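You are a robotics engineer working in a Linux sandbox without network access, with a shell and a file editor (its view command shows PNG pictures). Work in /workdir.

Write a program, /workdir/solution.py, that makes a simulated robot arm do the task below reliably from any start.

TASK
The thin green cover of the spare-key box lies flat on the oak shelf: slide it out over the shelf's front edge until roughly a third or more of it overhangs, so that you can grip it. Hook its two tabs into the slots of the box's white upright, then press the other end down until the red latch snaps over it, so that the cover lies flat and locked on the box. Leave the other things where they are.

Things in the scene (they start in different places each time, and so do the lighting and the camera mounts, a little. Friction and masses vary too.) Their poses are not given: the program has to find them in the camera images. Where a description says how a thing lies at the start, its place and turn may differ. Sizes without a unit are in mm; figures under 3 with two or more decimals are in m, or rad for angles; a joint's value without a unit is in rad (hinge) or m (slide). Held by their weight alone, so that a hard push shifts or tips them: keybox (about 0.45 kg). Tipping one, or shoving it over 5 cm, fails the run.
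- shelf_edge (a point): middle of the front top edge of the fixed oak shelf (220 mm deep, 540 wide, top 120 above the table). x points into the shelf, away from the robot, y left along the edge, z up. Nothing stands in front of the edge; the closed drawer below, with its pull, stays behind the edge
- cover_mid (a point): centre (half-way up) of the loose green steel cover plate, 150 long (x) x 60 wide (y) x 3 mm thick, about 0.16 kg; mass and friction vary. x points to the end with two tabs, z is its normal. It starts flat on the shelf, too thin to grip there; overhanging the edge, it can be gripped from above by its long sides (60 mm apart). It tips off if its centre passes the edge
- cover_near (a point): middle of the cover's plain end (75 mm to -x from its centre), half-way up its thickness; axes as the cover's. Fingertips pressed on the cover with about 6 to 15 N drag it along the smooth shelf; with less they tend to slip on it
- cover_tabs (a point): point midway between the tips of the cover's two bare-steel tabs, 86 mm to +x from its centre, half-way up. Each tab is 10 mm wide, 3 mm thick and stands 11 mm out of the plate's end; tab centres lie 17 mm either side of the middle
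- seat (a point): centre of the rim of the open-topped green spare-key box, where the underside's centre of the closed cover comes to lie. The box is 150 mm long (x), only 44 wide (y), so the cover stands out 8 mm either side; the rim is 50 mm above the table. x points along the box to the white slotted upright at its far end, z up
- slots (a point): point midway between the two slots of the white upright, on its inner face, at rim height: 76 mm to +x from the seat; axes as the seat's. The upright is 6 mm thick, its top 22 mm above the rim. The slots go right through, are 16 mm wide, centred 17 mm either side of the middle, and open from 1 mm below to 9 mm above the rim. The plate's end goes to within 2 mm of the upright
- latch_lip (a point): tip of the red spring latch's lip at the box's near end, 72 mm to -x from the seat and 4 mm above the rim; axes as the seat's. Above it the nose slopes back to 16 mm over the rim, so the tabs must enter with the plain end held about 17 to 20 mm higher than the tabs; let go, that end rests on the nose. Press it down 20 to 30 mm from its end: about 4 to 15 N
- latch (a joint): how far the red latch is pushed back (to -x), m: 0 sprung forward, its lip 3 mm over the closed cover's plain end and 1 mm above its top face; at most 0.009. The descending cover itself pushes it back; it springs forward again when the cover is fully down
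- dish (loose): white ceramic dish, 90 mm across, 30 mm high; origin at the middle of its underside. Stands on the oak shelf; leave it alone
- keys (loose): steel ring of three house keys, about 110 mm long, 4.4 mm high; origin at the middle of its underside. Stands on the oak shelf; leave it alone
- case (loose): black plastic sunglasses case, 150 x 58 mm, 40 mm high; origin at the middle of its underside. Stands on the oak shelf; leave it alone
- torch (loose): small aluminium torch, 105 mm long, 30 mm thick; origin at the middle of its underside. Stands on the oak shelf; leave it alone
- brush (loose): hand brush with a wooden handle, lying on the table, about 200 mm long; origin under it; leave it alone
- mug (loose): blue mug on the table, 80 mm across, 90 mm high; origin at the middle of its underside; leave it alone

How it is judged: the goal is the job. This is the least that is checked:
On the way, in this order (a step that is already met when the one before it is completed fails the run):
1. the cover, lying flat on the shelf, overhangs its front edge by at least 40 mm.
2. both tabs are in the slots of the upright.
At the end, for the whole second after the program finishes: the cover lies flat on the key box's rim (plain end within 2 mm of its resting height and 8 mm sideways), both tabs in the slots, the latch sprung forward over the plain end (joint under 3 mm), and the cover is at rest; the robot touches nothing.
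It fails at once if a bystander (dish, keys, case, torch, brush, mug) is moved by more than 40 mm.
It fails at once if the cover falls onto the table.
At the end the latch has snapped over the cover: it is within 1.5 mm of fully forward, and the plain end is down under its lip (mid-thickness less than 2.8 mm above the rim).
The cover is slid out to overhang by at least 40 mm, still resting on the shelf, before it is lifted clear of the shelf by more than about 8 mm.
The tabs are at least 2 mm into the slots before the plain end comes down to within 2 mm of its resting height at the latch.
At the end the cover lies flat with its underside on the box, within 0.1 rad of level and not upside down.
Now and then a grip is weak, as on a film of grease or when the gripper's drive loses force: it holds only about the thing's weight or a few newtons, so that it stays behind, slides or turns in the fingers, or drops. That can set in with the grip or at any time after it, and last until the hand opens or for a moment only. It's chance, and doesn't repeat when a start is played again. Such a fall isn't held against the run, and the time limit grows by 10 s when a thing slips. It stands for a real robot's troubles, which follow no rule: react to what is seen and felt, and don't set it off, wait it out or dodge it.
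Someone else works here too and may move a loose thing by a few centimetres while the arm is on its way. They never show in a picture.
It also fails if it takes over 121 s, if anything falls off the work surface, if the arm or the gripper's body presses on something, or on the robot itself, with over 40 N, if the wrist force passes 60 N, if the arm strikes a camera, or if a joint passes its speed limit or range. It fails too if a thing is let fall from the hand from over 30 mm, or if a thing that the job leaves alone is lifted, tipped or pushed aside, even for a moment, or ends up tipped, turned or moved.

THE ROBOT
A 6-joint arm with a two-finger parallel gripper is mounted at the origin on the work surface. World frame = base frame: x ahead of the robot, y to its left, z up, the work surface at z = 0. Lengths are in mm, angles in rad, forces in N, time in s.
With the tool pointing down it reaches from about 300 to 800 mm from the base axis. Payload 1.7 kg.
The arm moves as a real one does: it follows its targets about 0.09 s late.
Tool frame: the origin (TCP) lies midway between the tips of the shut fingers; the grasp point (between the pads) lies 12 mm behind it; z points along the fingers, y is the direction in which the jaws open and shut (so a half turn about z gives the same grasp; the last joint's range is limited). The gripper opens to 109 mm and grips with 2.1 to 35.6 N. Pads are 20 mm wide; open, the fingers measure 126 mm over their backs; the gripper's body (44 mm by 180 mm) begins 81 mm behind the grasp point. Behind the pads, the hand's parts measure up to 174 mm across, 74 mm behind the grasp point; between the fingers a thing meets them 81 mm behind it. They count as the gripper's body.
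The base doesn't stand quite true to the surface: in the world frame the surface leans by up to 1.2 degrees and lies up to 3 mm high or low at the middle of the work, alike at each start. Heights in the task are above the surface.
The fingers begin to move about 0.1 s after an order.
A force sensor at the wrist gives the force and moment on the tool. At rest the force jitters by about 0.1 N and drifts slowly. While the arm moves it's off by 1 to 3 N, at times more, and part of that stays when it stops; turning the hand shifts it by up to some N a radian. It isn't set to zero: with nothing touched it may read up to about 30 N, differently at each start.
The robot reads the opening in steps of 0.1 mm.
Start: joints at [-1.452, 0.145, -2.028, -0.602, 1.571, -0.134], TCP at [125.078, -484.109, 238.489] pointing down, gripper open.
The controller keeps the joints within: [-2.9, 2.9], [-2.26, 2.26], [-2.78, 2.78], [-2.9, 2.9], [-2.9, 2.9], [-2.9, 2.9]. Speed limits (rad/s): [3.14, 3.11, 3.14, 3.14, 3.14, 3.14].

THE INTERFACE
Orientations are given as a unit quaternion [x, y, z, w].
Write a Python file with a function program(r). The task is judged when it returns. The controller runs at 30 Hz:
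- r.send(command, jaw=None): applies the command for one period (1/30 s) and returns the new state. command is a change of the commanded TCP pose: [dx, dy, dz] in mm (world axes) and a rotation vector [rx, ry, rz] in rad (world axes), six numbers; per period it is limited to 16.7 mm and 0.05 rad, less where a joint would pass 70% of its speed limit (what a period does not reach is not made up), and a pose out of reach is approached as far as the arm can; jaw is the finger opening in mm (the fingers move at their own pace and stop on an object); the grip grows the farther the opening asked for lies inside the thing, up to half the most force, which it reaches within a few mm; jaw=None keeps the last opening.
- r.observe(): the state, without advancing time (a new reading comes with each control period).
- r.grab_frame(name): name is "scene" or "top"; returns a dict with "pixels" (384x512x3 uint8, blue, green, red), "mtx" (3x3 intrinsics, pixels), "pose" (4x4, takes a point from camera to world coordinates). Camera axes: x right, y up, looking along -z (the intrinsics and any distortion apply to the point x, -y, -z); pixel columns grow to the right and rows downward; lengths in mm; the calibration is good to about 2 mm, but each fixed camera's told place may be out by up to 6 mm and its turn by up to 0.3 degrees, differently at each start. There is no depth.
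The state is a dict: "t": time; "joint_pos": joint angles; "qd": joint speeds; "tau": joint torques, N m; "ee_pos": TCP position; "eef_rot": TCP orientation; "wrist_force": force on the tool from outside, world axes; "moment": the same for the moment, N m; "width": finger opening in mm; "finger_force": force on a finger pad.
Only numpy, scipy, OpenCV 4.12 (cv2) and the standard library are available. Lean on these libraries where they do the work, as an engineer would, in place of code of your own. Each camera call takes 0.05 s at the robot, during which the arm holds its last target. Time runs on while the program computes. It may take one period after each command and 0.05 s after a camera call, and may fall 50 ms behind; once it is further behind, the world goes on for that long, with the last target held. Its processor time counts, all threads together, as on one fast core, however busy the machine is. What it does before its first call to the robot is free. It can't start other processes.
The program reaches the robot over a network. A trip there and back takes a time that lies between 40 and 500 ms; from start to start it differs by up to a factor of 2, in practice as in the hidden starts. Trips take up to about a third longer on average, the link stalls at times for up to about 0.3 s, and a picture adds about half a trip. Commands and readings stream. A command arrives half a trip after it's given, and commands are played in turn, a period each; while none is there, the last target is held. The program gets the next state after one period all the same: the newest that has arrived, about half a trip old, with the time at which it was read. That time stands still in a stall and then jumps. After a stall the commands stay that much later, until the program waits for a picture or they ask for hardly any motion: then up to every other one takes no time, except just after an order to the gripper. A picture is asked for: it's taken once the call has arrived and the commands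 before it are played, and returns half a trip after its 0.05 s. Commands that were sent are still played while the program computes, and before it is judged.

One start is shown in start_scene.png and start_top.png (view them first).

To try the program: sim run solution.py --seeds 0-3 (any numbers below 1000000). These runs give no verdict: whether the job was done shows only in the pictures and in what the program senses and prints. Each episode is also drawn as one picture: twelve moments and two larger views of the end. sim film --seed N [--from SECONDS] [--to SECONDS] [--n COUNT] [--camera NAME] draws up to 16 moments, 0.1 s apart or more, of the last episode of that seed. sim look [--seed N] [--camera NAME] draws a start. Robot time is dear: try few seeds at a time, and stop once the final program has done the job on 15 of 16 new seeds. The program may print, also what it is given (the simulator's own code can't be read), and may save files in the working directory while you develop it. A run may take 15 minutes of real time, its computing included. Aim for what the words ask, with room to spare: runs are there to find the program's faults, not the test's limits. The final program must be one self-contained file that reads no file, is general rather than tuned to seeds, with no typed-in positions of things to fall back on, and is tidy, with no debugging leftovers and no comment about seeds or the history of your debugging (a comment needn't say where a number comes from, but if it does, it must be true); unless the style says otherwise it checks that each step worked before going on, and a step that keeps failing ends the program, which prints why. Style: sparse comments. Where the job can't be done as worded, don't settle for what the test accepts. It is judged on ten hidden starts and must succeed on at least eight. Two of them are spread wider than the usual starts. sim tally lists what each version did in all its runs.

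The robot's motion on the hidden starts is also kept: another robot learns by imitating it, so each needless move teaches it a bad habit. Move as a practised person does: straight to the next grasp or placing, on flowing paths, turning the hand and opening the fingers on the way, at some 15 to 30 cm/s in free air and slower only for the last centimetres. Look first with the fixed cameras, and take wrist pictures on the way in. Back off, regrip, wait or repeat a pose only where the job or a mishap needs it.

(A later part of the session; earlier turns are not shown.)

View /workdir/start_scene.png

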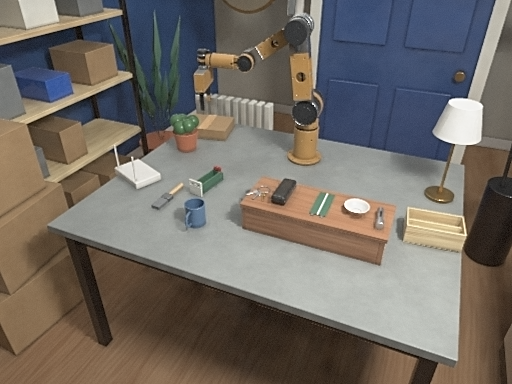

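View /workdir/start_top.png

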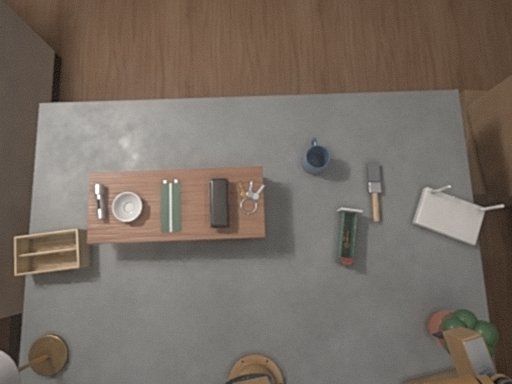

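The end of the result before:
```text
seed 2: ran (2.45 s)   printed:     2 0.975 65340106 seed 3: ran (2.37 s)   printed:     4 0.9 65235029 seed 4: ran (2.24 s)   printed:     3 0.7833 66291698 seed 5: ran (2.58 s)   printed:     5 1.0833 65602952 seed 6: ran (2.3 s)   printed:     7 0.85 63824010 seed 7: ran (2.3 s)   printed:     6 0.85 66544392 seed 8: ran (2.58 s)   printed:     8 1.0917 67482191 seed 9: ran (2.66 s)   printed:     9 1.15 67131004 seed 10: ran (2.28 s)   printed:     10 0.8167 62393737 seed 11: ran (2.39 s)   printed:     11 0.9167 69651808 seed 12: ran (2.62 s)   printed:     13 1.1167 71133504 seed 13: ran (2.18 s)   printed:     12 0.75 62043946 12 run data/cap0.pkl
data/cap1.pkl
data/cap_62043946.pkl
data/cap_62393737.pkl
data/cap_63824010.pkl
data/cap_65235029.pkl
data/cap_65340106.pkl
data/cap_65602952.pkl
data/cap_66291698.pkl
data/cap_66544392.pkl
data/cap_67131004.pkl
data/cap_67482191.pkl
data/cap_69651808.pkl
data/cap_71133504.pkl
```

```bash
cd /workdir; cat > dev/vis0.py <<'E'
import numpy as np, cv2, pickle, glob
from scipy.special import expit
def load():
    out=[]
    for p in sorted(glob.glob('/workdir/data/cap*.pkl')):
        d=pickle.load(open(p,'rb')); out.append(dict(d['f'][:2]))
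    return out
def project(f,P):
    T=f['pose'];K=f['mtx']
    c=(np.asarray(P,float)-T[:3,3])@T[:3,:3]
    return np.stack([K[0,2]+K[0,0]*c[...,0]/-c[...,2],K[1,2]+K[1,1]*c[...,1]/c[...,2]],-1)
def rectify(f,z,x0,x1,y0,y1,s,interp=cv2.INTER_CUBIC):
    X,Y=np.meshgrid(np.arange(x1,x0,-s),np.arange(y1,y0,-s),indexing='ij')
    uv=project(f,np.stack([X,Y,np.full_like(X,z)],-1)).astype('f4')
    return cv2.remap(f['pixels'],uv[...,0],uv[...,1],interp)
if __name__=='__main__':
    D=load()
    rows=[]
    for d in D[:4]:
        rows.append(np.hstack([rectify(d[c],120.,400,800,-520,450,1.) for c in['top','scene']]))
    cv2.imwrite('/tmp/a.png',np.vstack(rows))
    ims=[]
    for d in D[:12]:
        ims.append(cv2.resize(d['scene']['pixels'][140:230,160:260],None,fx=5,fy=5,interpolation=cv2.INTER_CUBIC))
    cv2.imwrite('/tmp/b.png',np.vstack([np.hstack(ims[i*4:i*4+4]) for i in range(3)]))
E
python3 dev/vis0.py
```

View /tmp/a.png

View /tmp/b.png

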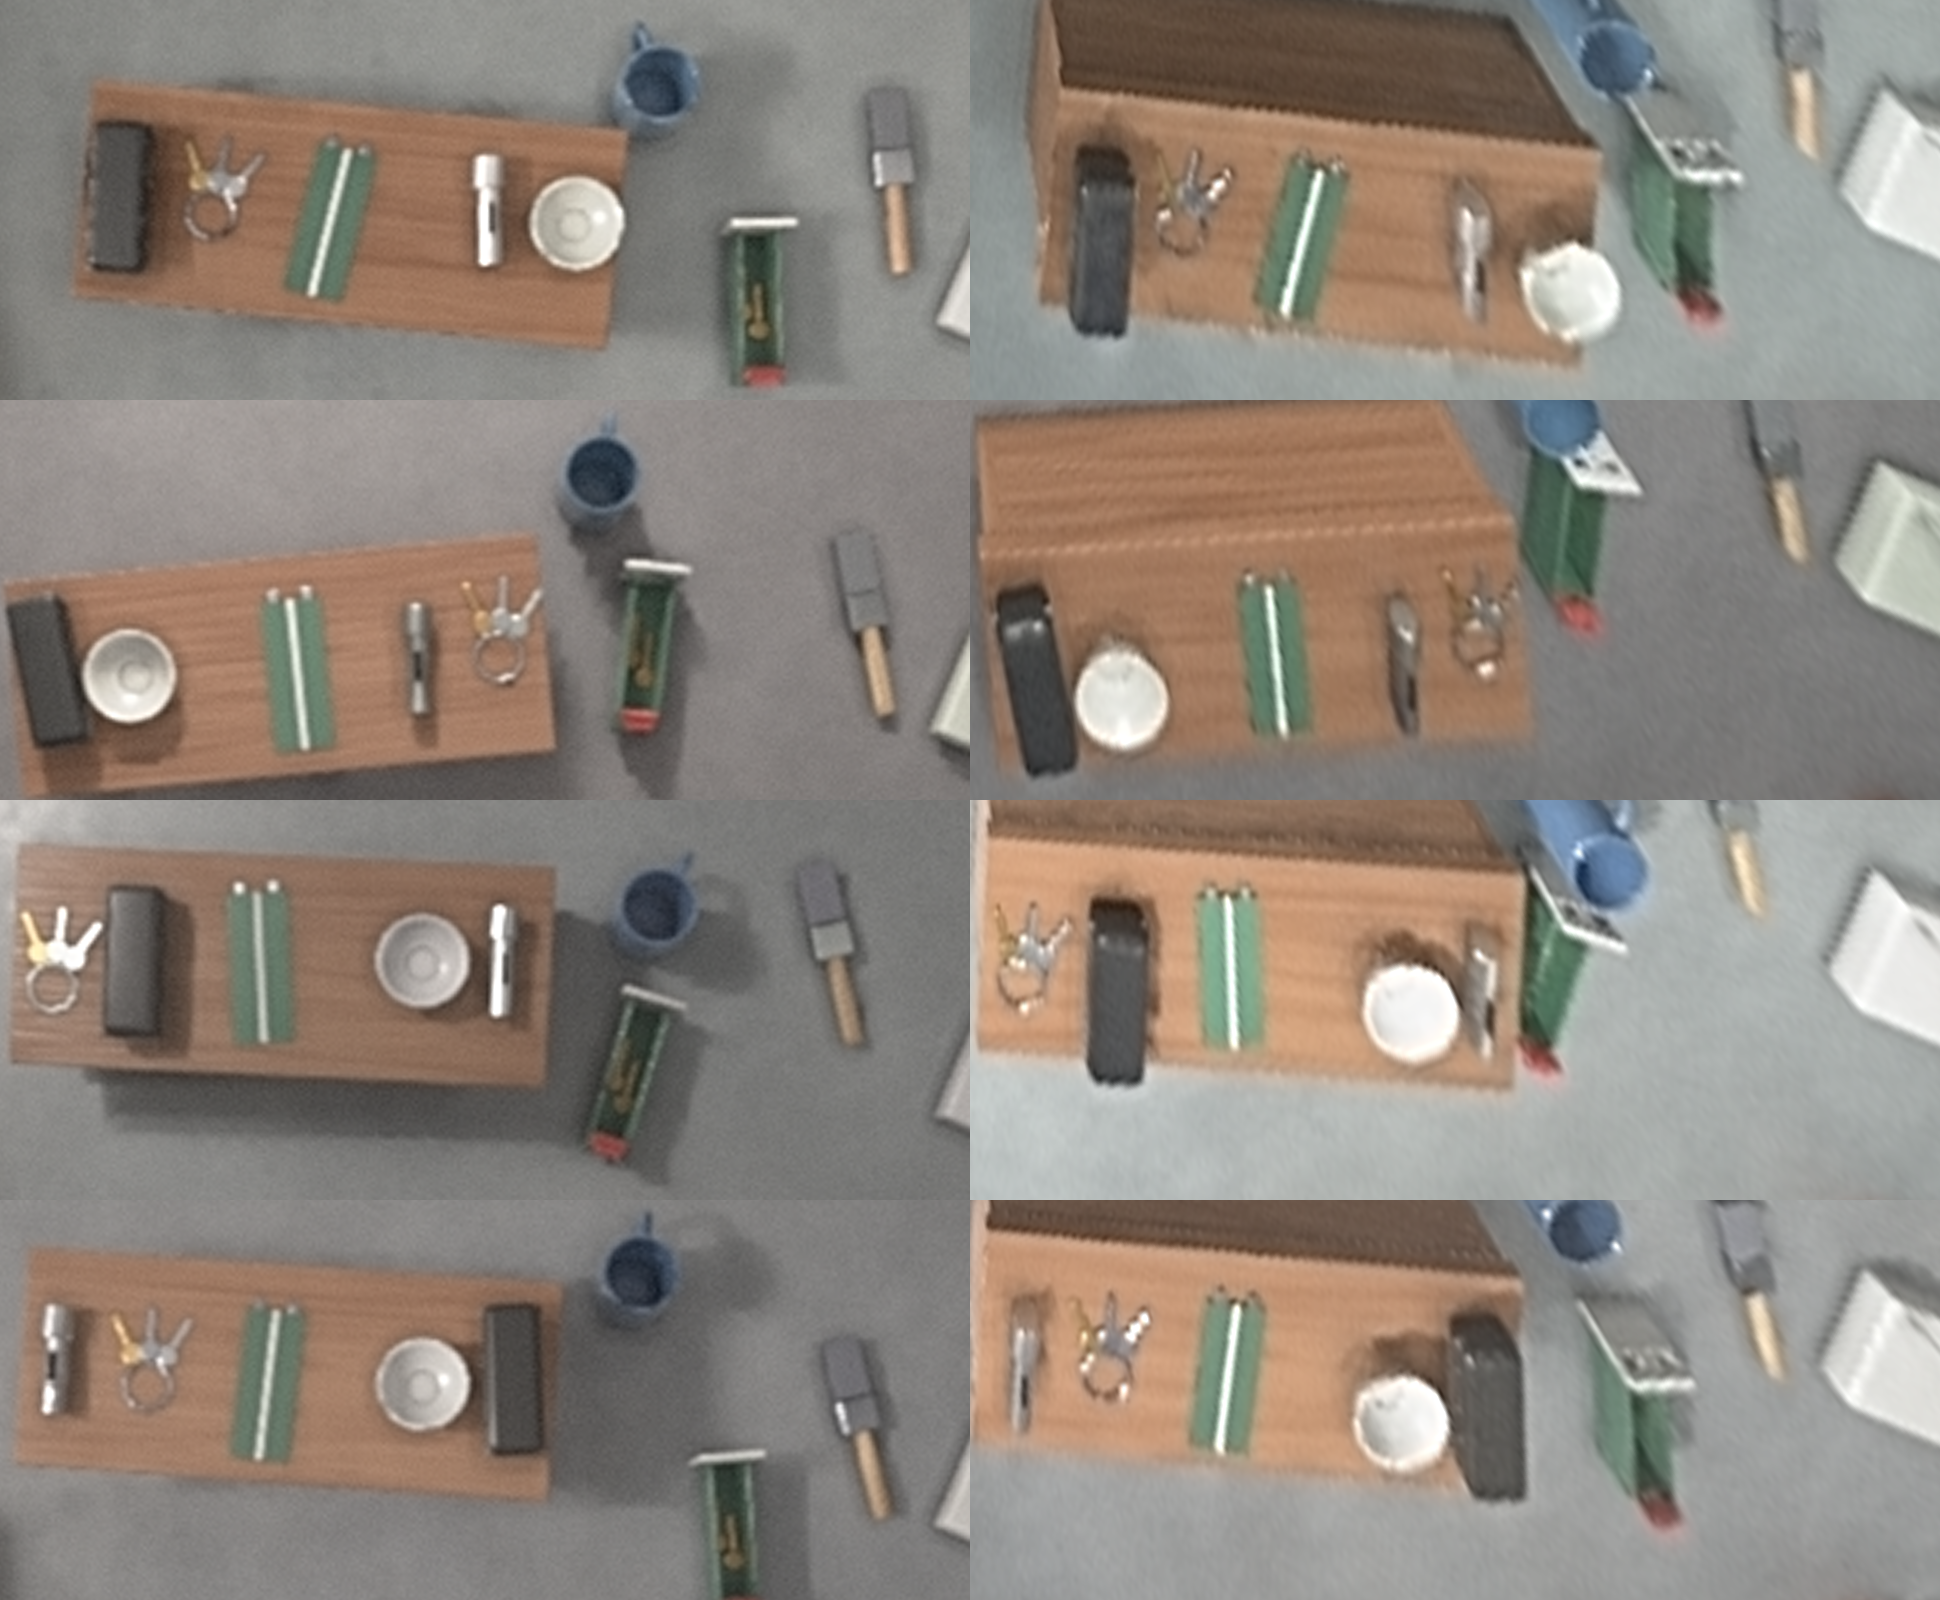

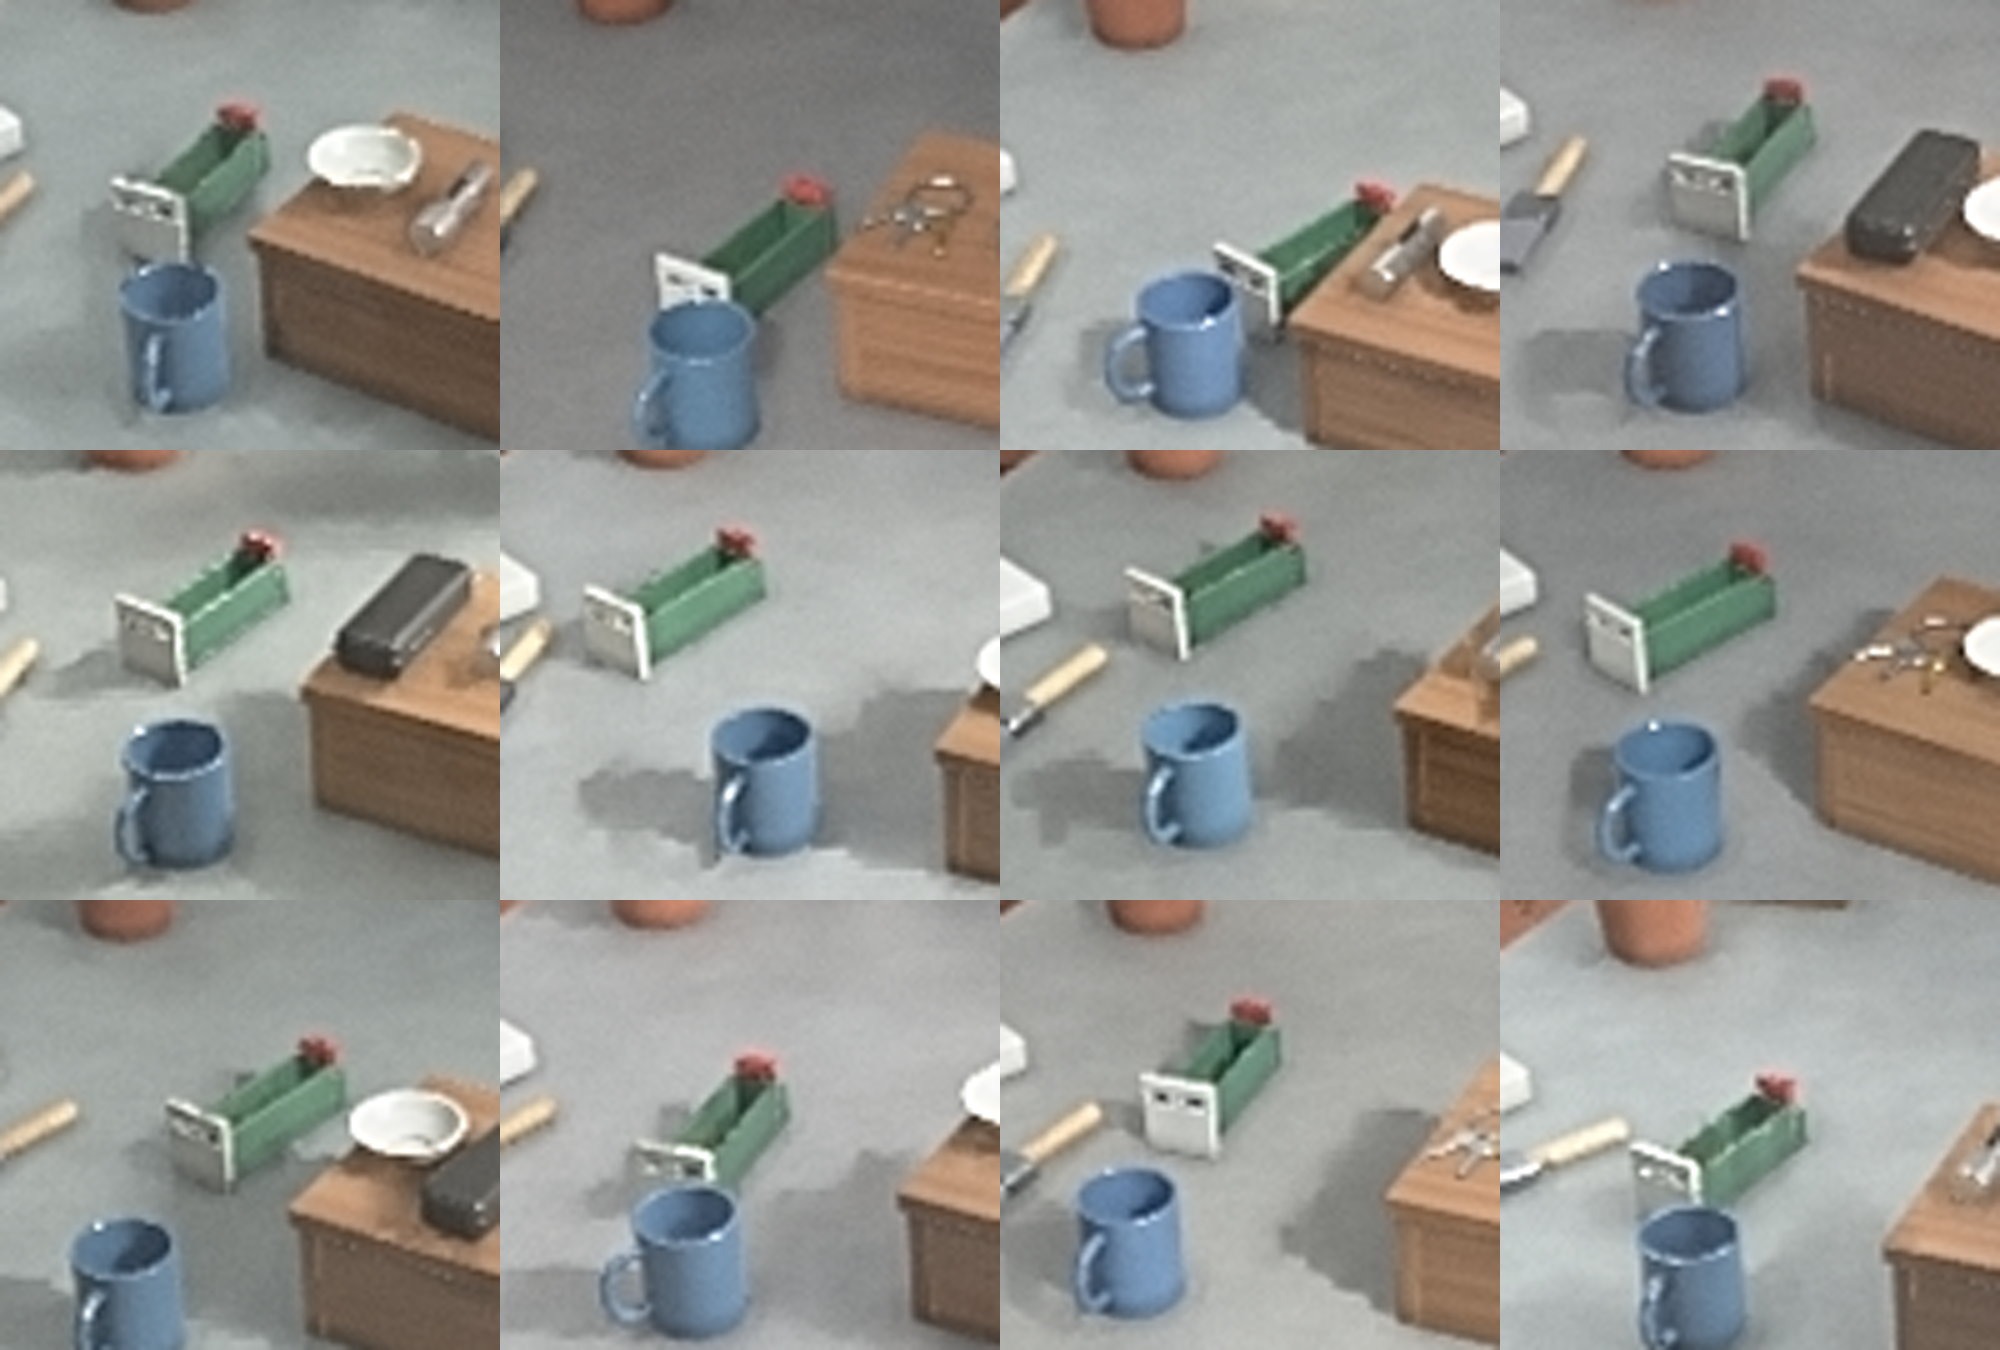

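```bash
cd /workdir; cat > dev/vis.py <<'E'
import cv2
import numpy as np
from scipy.spatial.transform import Rotation

cv2.setNumThreads(1)
LEAN=np.array([0.,0.,0.])
def surface(p): return LEAN[0]+LEAN[1]*p[0]+LEAN[2]*p[1]

class Pose:
    def __init__(self, p, R):
        self.p, self.R = np.asarray(p, float), R
    def __call__(self, pts):
        return self.p + np.asarray(pts, float) @ self.R.T

def lying(x,y,yaw,h):
    R=Rotation.from_euler('z',yaw).as_matrix()
    return Pose([x,y,surface((x,y))+h],R)

def flat(x0,x1,y0,y1,z): return [[x0,y0,z],[x1,y0,z],[x1,y1,z],[x0,y1,z]]
def wall_x(x,y0,y1,z0,z1): return [[x,y0,z0],[x,y1,z0],[x,y1,z1],[x,y0,z1]]
def wall_y(y,x0,x1,z0,z1): return [[x0,y,z0],[x1,y,z0],[x1,y,z1],[x0,y,z1]]

def cover_faces(sw=4.,sl=75.):
    return np.array([flat(-75,75,-30,30,1.5),flat(-sl,sl,-sw,sw,1.5),flat(75,86,12,22,1.5),flat(75,86,-22,-12,1.5)],float)
def box_faces(s=1,u=35.,w=4.,l0=-92.,l1=-72.,lw=20.):
    return np.array([wall_x(76,-u,u,-50,22),wall_y(s*u,76,82,-50,22),flat(76,82,-u,u,22),
      flat(-75,72,-22+w,22-w,0),wall_y(s*22,-75,76,-50,0),flat(-75,76,22-w,22,0),flat(-75,76,-22,w-22,0),flat(l0,l1,-lw,lw,12)],float)

class View:
    def __init__(self,f):
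        self.K,self.T=np.asarray(f['mtx'],float),np.asarray(f['pose'],float)
        self.bgr=f['pixels'].astype('f4')
    def project(self,P):
        c=(np.asarray(P,float)-self.T[:3,3])@self.T[:3,:3]
        return self.K[:2,2]+np.diag(self.K)[:2]*c[...,:2]/c[...,2:]*[-1,1]
    def on_plane(self,uv,h):
        d=(np.asarray(uv,float)-self.K[:2,2])/np.diag(self.K)[:2]*[1,-1]
        d=np.concatenate([d,-np.ones_like(d[...,:1])],-1)@self.T[:3,:3].T
        o=self.T[:3,3]; n=np.array([-LEAN[1],-LEAN[2],1])
        return o+d*((LEAN[0]+h-o@n)/(d@n))[...,None]

def coverage(quads,px,blur):
    e=np.roll(quads,-1,1)-quads
    n=np.stack([-e[...,1],e[...,0]],-1)/(np.linalg.norm(e,axis=-1,keepdims=True)+1e-9)
    n*=np.sign(((quads.mean(1,keepdims=True)-quads)*n).sum(-1,keepdims=True))
    n*=0.85/blur
    t=np.tanh(n.astype('f4')@px.T-(n*quads).sum(-1,keepdims=True).astype('f4'))
    c=np.maximum(t[:,0]+t[:,2],0)*np.maximum(t[:,1]+t[:,3],0)/4
    free=np.ones(len(px),'f4')
    for layer in c[::-1]:
        layer*=free
        free-=layer
    return c,free

def fit(view,model,x0,steps,iters=8,margin=4,blur=0.9,show=None):
    x=np.array(x0,float)
    q=view.project(model(x))
    mask=np.zeros(view.bgr.shape[:2],'u1')
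    for f in q: cv2.fillConvexPoly(mask,np.round(f).astype('i4'),1)
    mask=cv2.dilate(mask,cv2.getStructuringElement(cv2.MORPH_ELLIPSE,(2*margin+1,)*2))
    v,u=np.nonzero(mask); px=np.c_[u,v].astype('f4')
    I=cv2.GaussianBlur(view.bgr,(0,0),0.5)[v,u]
    Y=I.mean(1,keepdims=True); I=Y*0.5+(I-Y)
    hats=[np.maximum(0,1-abs(a[:,None]-np.arange(a.min(),a.max()+9,9))/9) for a in px.T]
    H=(hats[0][:,:,None]*hats[1][:,None]).reshape(len(px),-1); H=H[:,H.sum(0)>0].astype('f4')
    w=np.ones(len(px),'f4')
    def design(x):
        c,free=coverage(view.project(model(x)),px,blur)
        return c,free
    for it in range(iters):
        c,free=design(x)
        A=np.c_[c.T,H*free[:,None]]
        Aw=A*w[:,None]
        G=np.linalg.inv((Aw.T@A).astype(float)+0.02*np.eye(A.shape[1])).astype('f4')
        m=I.mean(0)
        col=G@(Aw.T@(I-m)); res=I-m-A@col
        bg=H@col[len(c):]
        J=[]
        for d in np.diag(steps):
            c2,f2=design(x+d*0.2)
            j=((c2-c).T@col[:len(c)]+(f2-free)[:,None]*bg)/0.2
            J.append((j-A@(G@(Aw.T@j))).ravel())
        J=np.array(J); Jw=J*np.repeat(w,3)
        dx=np.linalg.solve(Jw@J.T+np.eye(len(x))*5,Jw@res.ravel())
        x+=np.clip(dx,-3,3)*steps
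        e=(res**2).sum(1); w=1/(1+e/(6*np.median(e)+10))
    if show is not None:
        a=np.zeros_like(view.bgr);b=a.copy()
        a[v,u]=I*1.6;b[v,u]=(I-res)*1.6
        s=np.s_[v.min():v.max()+1,u.min():u.max()+1]
        show.append(np.hstack([a[s],b[s],128+3*(a-b)[s]]).clip(0,255).astype('u1'))
    return x,np.sqrt(np.mean(e))

def blobs(mask):
    n,lab,st,cen=cv2.connectedComponentsWithStats(mask.astype('u1'))
    return [np.argwhere(lab==i)[:,::-1] for i in range(1,n) if st[i,4]>=20]
def rough(view):
    b,g,r=cv2.split(cv2.GaussianBlur(view.bgr,(0,0),1))
    green=cv2.morphologyEx((g>1.08*np.maximum(r,b)).astype('u1'),cv2.MORPH_CLOSE,np.ones((7,7),'u1'))
    red=(r>1.3*g)&(abs(g-b)<0.25*(r-g))
    out={}
    for px in blobs(green):
        P=view.on_plane(px,122)[:,:2]; c=P.mean(0); ev,V=np.linalg.eigh(np.cov(P.T)); size=np.sqrt(12*ev); a=V[:,1]*np.sign(V[0,1])
        if 120<size[1]<180 and 35<size[0]<80:
            if c[1]>-150: out['cover']=[*c,np.arctan2(a[1],a[0])]
            else:
                for rp in blobs(red):
                    L=view.on_plane(rp.mean(0),62)[:2]; cc=view.on_plane(px.mean(0),40)[:2]
                    if np.linalg.norm(L-cc)<110: out['box']=[*(L+82*a),np.arctan2(a[1],a[0])]
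    return out
def sheet(show,path,n=4,k=5):
    h=max(s.shape[0] for s in show);w=max(s.shape[1] for s in show)
    show=[cv2.copyMakeBorder(s,0,h-s.shape[0],0,w-s.shape[1],0) for s in show]
    while len(show)%n: show.append(show[0]*0)
    cv2.imwrite(path,cv2.resize(np.vstack([np.hstack(show[i:i+n]) for i in range(0,len(show),n)]),None,fx=k,fy=k,interpolation=0))
if __name__=='__main__':
    from vis0 import load
    import time
    np.set_printoptions(precision=2,suppress=True,linewidth=200)
    sb=[];sc=[]
    for d in load():
        v=View(d['top']); g=rough(v); t=time.time()
        xc,e=fit(v,lambda x:lying(*x[:3],121.5)(cover_faces(*x[3:])),g['cover']+[4,75],[1,1,.01,.5,1],show=sc)
        xb,eb=fit(v,lambda x:lying(*x[:3],50)(box_faces(1,*x[3:])),g['box']+[35,4,-92,-72,20],[1,1,.01,.5,.5,.5,.5,.5],iters=12,show=sb)
        xs,e=fit(View(d['scene']),lambda x:lying(*x[:3],121.5)(cover_faces()),xc[:3],[2,2,.01],iters=20,margin=6)
        print(xc,xs-xc[:3],round(e,1),xb,xb[:3]-g['box'],round(eb,1),round(time.time()-t,2))
    sheet(sb,'/tmp/a.png',k=4);sheet(sc,'/tmp/b.png',k=4)
E
cd dev; python3 vis.py
```

View /tmp/a.png

```text
[577.52 120.49  -0.25   3.35  75.16] [-14.17  -0.71  -0.  ] 10.7 [ 506.5  -335.64    0.02   32.49   12.76  -82.15  -72.61   12.26] [-0.01  1.42  0.09] 10.7 0.08
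[526.54 152.59   0.1    3.27  75.39] [18.52 -6.96  0.  ] 7.0 [ 566.03 -207.56   -0.13   34.21    4.65  -91.4   -69.93   16.53] [ 2.28 -1.16 -0.05] 9.0 0.07
Traceback (most recent call last):
  File "/workdir/dev/vis.py", line 124, in <module>
    xb,eb=fit(v,lambda x:lying(*x[:3],50)(box_faces(1,*x[3:])),g['box']+[35,4,-92,-72,20],[1,1,.01,.5,.5,.5,.5,.5],iters=12,show=sb)
                                                               ~^^^^^^^
KeyError: 'box'
```

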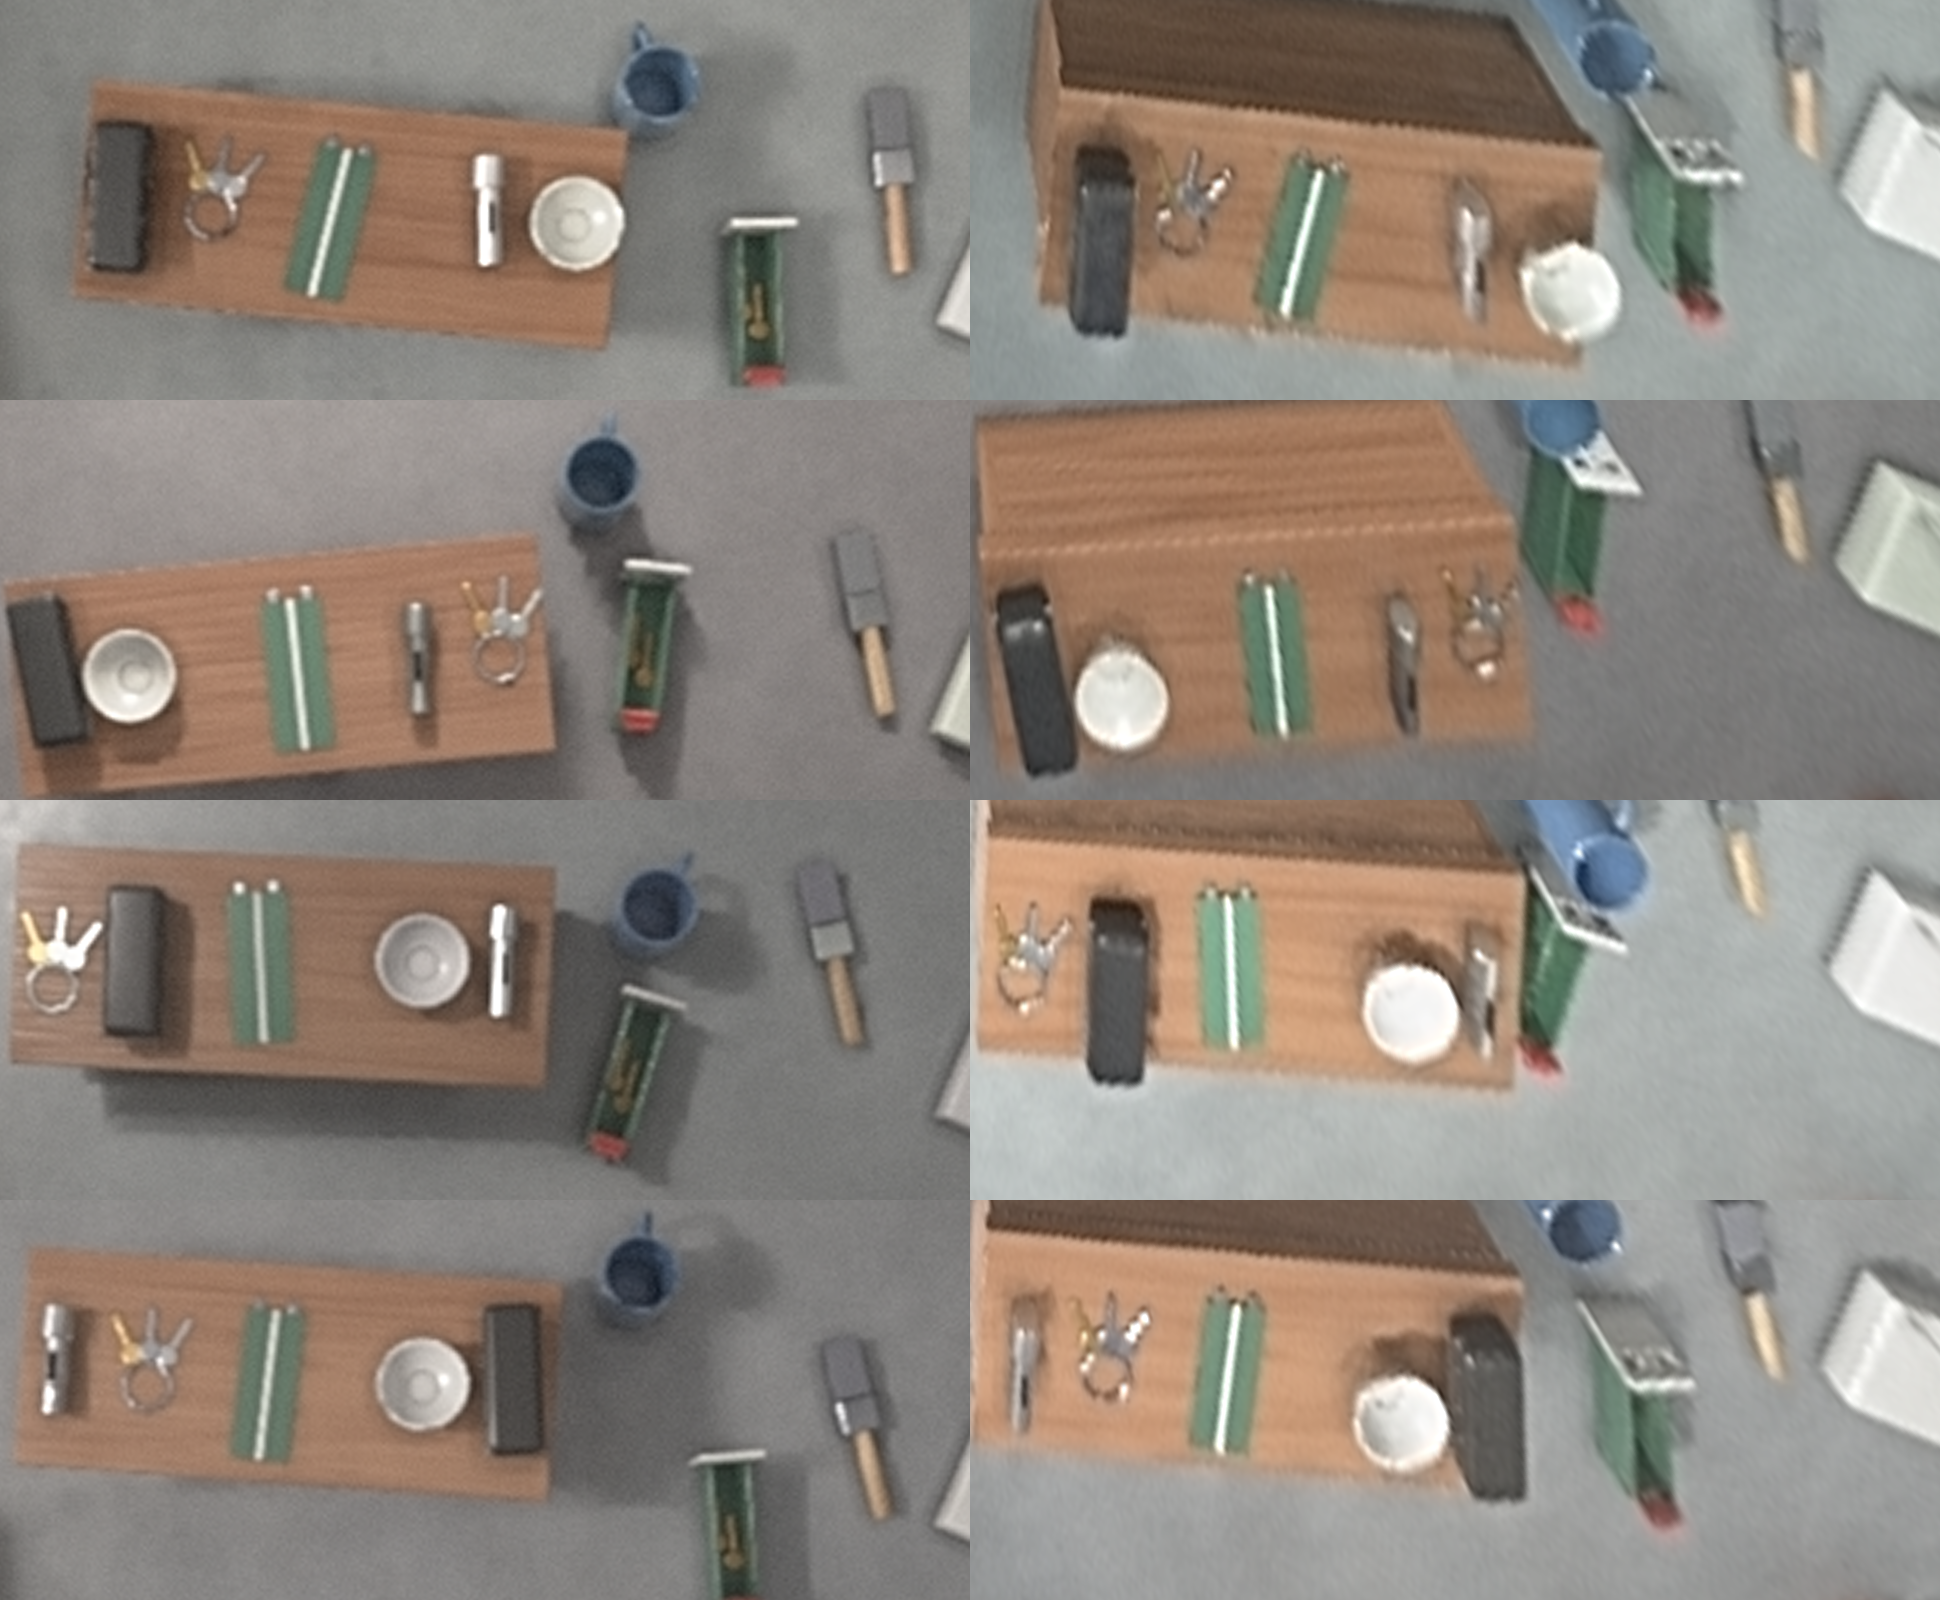

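```bash
cd /workdir/dev; python3 - <<'E'
s=open('vis.py').read()
a=s.index('def blobs');b=s.index('def sheet')
s=s[:a]+'''
GREEN,RED,WHITE,OAK=range(4)
def cues(view):
    im=cv2.GaussianBlur(view.bgr,(0,0),0.8)+4
    mid=im[100:280:3,100:400:3].reshape(-1,3)
    tint=np.median(mid/mid.mean(1,keepdims=True),0)
    b,g,r=cv2.split(np.log(im/tint))
    ridge=cv2.morphologyEx(np.minimum(r,b),cv2.MORPH_TOPHAT,np.ones((7,7),'u1'))
    return np.clip([(g-np.maximum(r,b))/0.14,(r-g-2*abs(g-b))/0.3,ridge/0.35,np.minimum(r-g,2*(g-b))/0.25],0,1)
def probes(*groups):
    rows=[]
    for cue,weight,xs,ys,z in groups:
        rows+=[(x,y,z,cue,weight/(len(xs)*len(ys))) for x in xs for y in ys]
    return np.array(rows)
ALONG=np.linspace(-66,66,6)
COVER_PROBES=probes((GREEN,.5,ALONG,[-18,18],1.5),(WHITE,.5,np.linspace(-70,70,8),[0],1.5),(GREEN,-.3,ALONG[::2],[-39,39],1.5),(GREEN,-.3,[-83,83],[-18,18],1.5),(WHITE,-.2,[-50,0,50],[-16,16],1.5))
BOX_PROBES=probes((WHITE,.45,[79],np.linspace(-30,30,7),22),(WHITE,-.2,[79],[-46,46],22),(RED,.25,[-85,-77],[-10,10],12),(GREEN,.3,ALONG,[-14,14],0))
def search(view,C,P,h,guess,reach,turn):
    g=np.arange(-reach,reach+1,3.)
    grid=np.stack(np.meshgrid(g,g),-1).reshape(-1,2)
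    best=(-9,None)
    at=lying(*guess,h).p
    shift=view.project(at+np.c_[grid,0*grid[:,0]])-view.project(at)
    for yaw in guess[2]+np.arange(-turn,turn+.01,.04):
        uv=view.project(lying(*guess[:2],yaw,h)(P[:,:3]))
        u,v=np.round(uv+shift[:,None]).astype(int).transpose(2,0,1)
        s=C[P[:,3].astype(int),v.clip(0,383),u.clip(0,511)]@P[:,4]
        if s.max()>best[0]: best=(s.max(),[*(guess[:2]+grid[s.argmax()]),yaw])
    return best
def rough(view):
    C=cues(view)
    m=cv2.morphologyEx((C[GREEN]>.5).astype('u1'),cv2.MORPH_CLOSE,np.ones((7,7),'u1'))
    n,lab,st,cen=cv2.connectedComponentsWithStats(m)
    out={}
    for name,P,h in [('cover',COVER_PROBES,121.5),('box',BOX_PROBES,50)]:
        c=[]
        for i in range(1,n):
            if 200<st[i,4]<2500:
                Q=view.on_plane(np.argwhere(lab==i)[:,::-1],h)[:,:2]
                a=np.linalg.eigh(np.cov(Q.T))[1][:,1]
                c.append(search(view,C,P,h,np.r_[Q.mean(0),np.arctan(a[1]/a[0])],18,.16))
        c.sort(key=lambda t:-t[0]); out[name]=c[0][1]
        print(name,[round(float(t[0]),2) for t in c],end=' ')
    return out
'''+s[b:]
open('vis.py','w').write(s)
E
python3 vis.py
```

```text
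cover [0.95, 0.43, 0.43] box [0.88, 0.45, 0.32] [577.52 120.49  -0.25   3.35  75.15] [-14.17  -0.71  -0.  ] 10.7 [ 506.3  -327.74    0.02   34.51    4.86  -90.11  -72.24   17.94] [-0.14 -1.27  0.  ] 9.8 0.08
cover [0.99, 0.45, 0.45] box [0.89, 0.51, 0.36] [526.52 152.58   0.1    3.26  75.11] [18.54 -6.95  0.  ] 7.0 [ 566.03 -207.6    -0.13   34.24    4.63  -91.51  -69.9    16.55] [ 1.54  1.11 -0.05] 9.0 0.07
cover [0.93, 0.53, 0.41] box [0.79, 0.47, 0.38] [632.21 189.69   0.05   3.07  75.36] [ 0.17  0.79 -0.01] 8.2 [ 534.31 -190.66   -0.3    35.21    4.78  -91.98  -71.98   16.84] [ 1.49 -0.35 -0.04] 7.6 0.07
cover [0.94, 0.47, 0.47] box [0.87, 0.4, 0.38] [614.96 182.62  -0.12   3.13  74.81] [13.37 11.07 -0.01] 7.5 [ 470.52 -299.12    0.08   34.49    4.71  -89.83  -71.11   16.96] [ 0.66 -0.86 -0.04] 8.1 0.07
cover [0.9, 0.47, 0.39] box [0.88, 0.39, 0.36] [521.59 118.59   0.08   3.11  74.68] [14.96  1.64 -0.  ] 9.1 [ 440.09 -338.75   -0.15   34.93    5.69  -89.88  -74.95   17.05] [ 0.79 -0.14  0.01] 6.2 0.07
cover [0.98, 0.51, 0.46] box [0.92, 0.48, 0.37] [569.81 223.77   0.02   3.    74.85] [14.11  5.46 -0.  ] 8.0 [ 464.46 -394.53   -0.24   31.3     4.92  -91.43  -73.25   18.37] [0.54 0.94 0.03] 6.4 0.07
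cover [0.96, 0.5, 0.42] box [0.9, 0.5, 0.3] [553.04 201.71  -0.19   3.39  75.25] [ 7.11  8.63 -0.  ] 7.8 [ 416.74 -387.54   -0.29   33.7     5.39  -92.12  -73.02   18.78] [ 0.07 -2.69 -0.04] 8.2 0.07
cover [0.99, 0.52, 0.5] box [0.93, 0.48, 0.4] [545.75 152.71  -0.12   3.1   74.55] [-0.52 -5.99  0.  ] 7.1 [ 476.4  -371.     -0.3    32.96    5.14  -92.1   -71.47   18.39] [-0.99  0.94  0.01] 7.7 0.07
cover [0.96, 0.45, 0.43] box [0.86, 0.45, 0.31] [619.93 184.17  -0.09   3.01  75.01] [-6.61 -4.63  0.  ] 10.9 [ 477.58 -247.79   -0.24   33.58    4.67  -90.82  -72.3    17.1 ] [ 3.02 -1.05 -0.03] 8.8 0.07
cover [0.94, 0.52, 0.43] box [0.86, 0.46, 0.31] [586.74 214.69  -0.12   3.05  74.95] [-2.48  8.87 -0.01] 9.2 [ 561.78 -290.22    0.07   34.49    5.08  -91.6   -72.37   17.78] [-0.73 -1.12 -0.03] 9.6 0.07
cover [0.88, 0.5, 0.48] box [0.92, 0.45, 0.33] [544.13 208.03  -0.07   3.15  74.86] [ 2.85  5.17 -0.  ] 7.2 [ 468.17 -332.15    0.11   35.2     5.71  -93.47  -70.75   18.36] [-0.09 -2.23 -0.04] 6.9 0.07
cover [0.92, 0.44, 0.44] box [0.82, 0.48, 0.38] [572.56 210.27  -0.02   3.09  75.19] [18.54  5.81 -0.  ] 8.0 [ 530.79 -299.53   -0.15   34.5     5.08  -91.87  -72.76   18.11] [-0.96 -0.62  0.01] 9.3 0.07
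cover [0.81, 0.44, 0.39] box [0.78, 0.44, 0.34] [548.83 209.11  -0.08   3.22  75.  ] [11.09 -2.99 -0.  ] 8.2 [ 514.36 -294.07   -0.24   31.76    5.07  -93.74  -72.23   18.06] [ 0.52  0.68 -0.03] 7.6 0.07
cover [0.93, 0.46, 0.46] box [0.85, 0.46, 0.39] [556.19 204.36  -0.05   3.17  75.28] [17.87  2.54 -0.  ] 7.0 [ 537.55 -309.98   -0.26   31.1     5.62  -90.65  -70.54   17.04] [-1.29 -0.1  -0.01] 8.7 0.07
```

View /tmp/a.png

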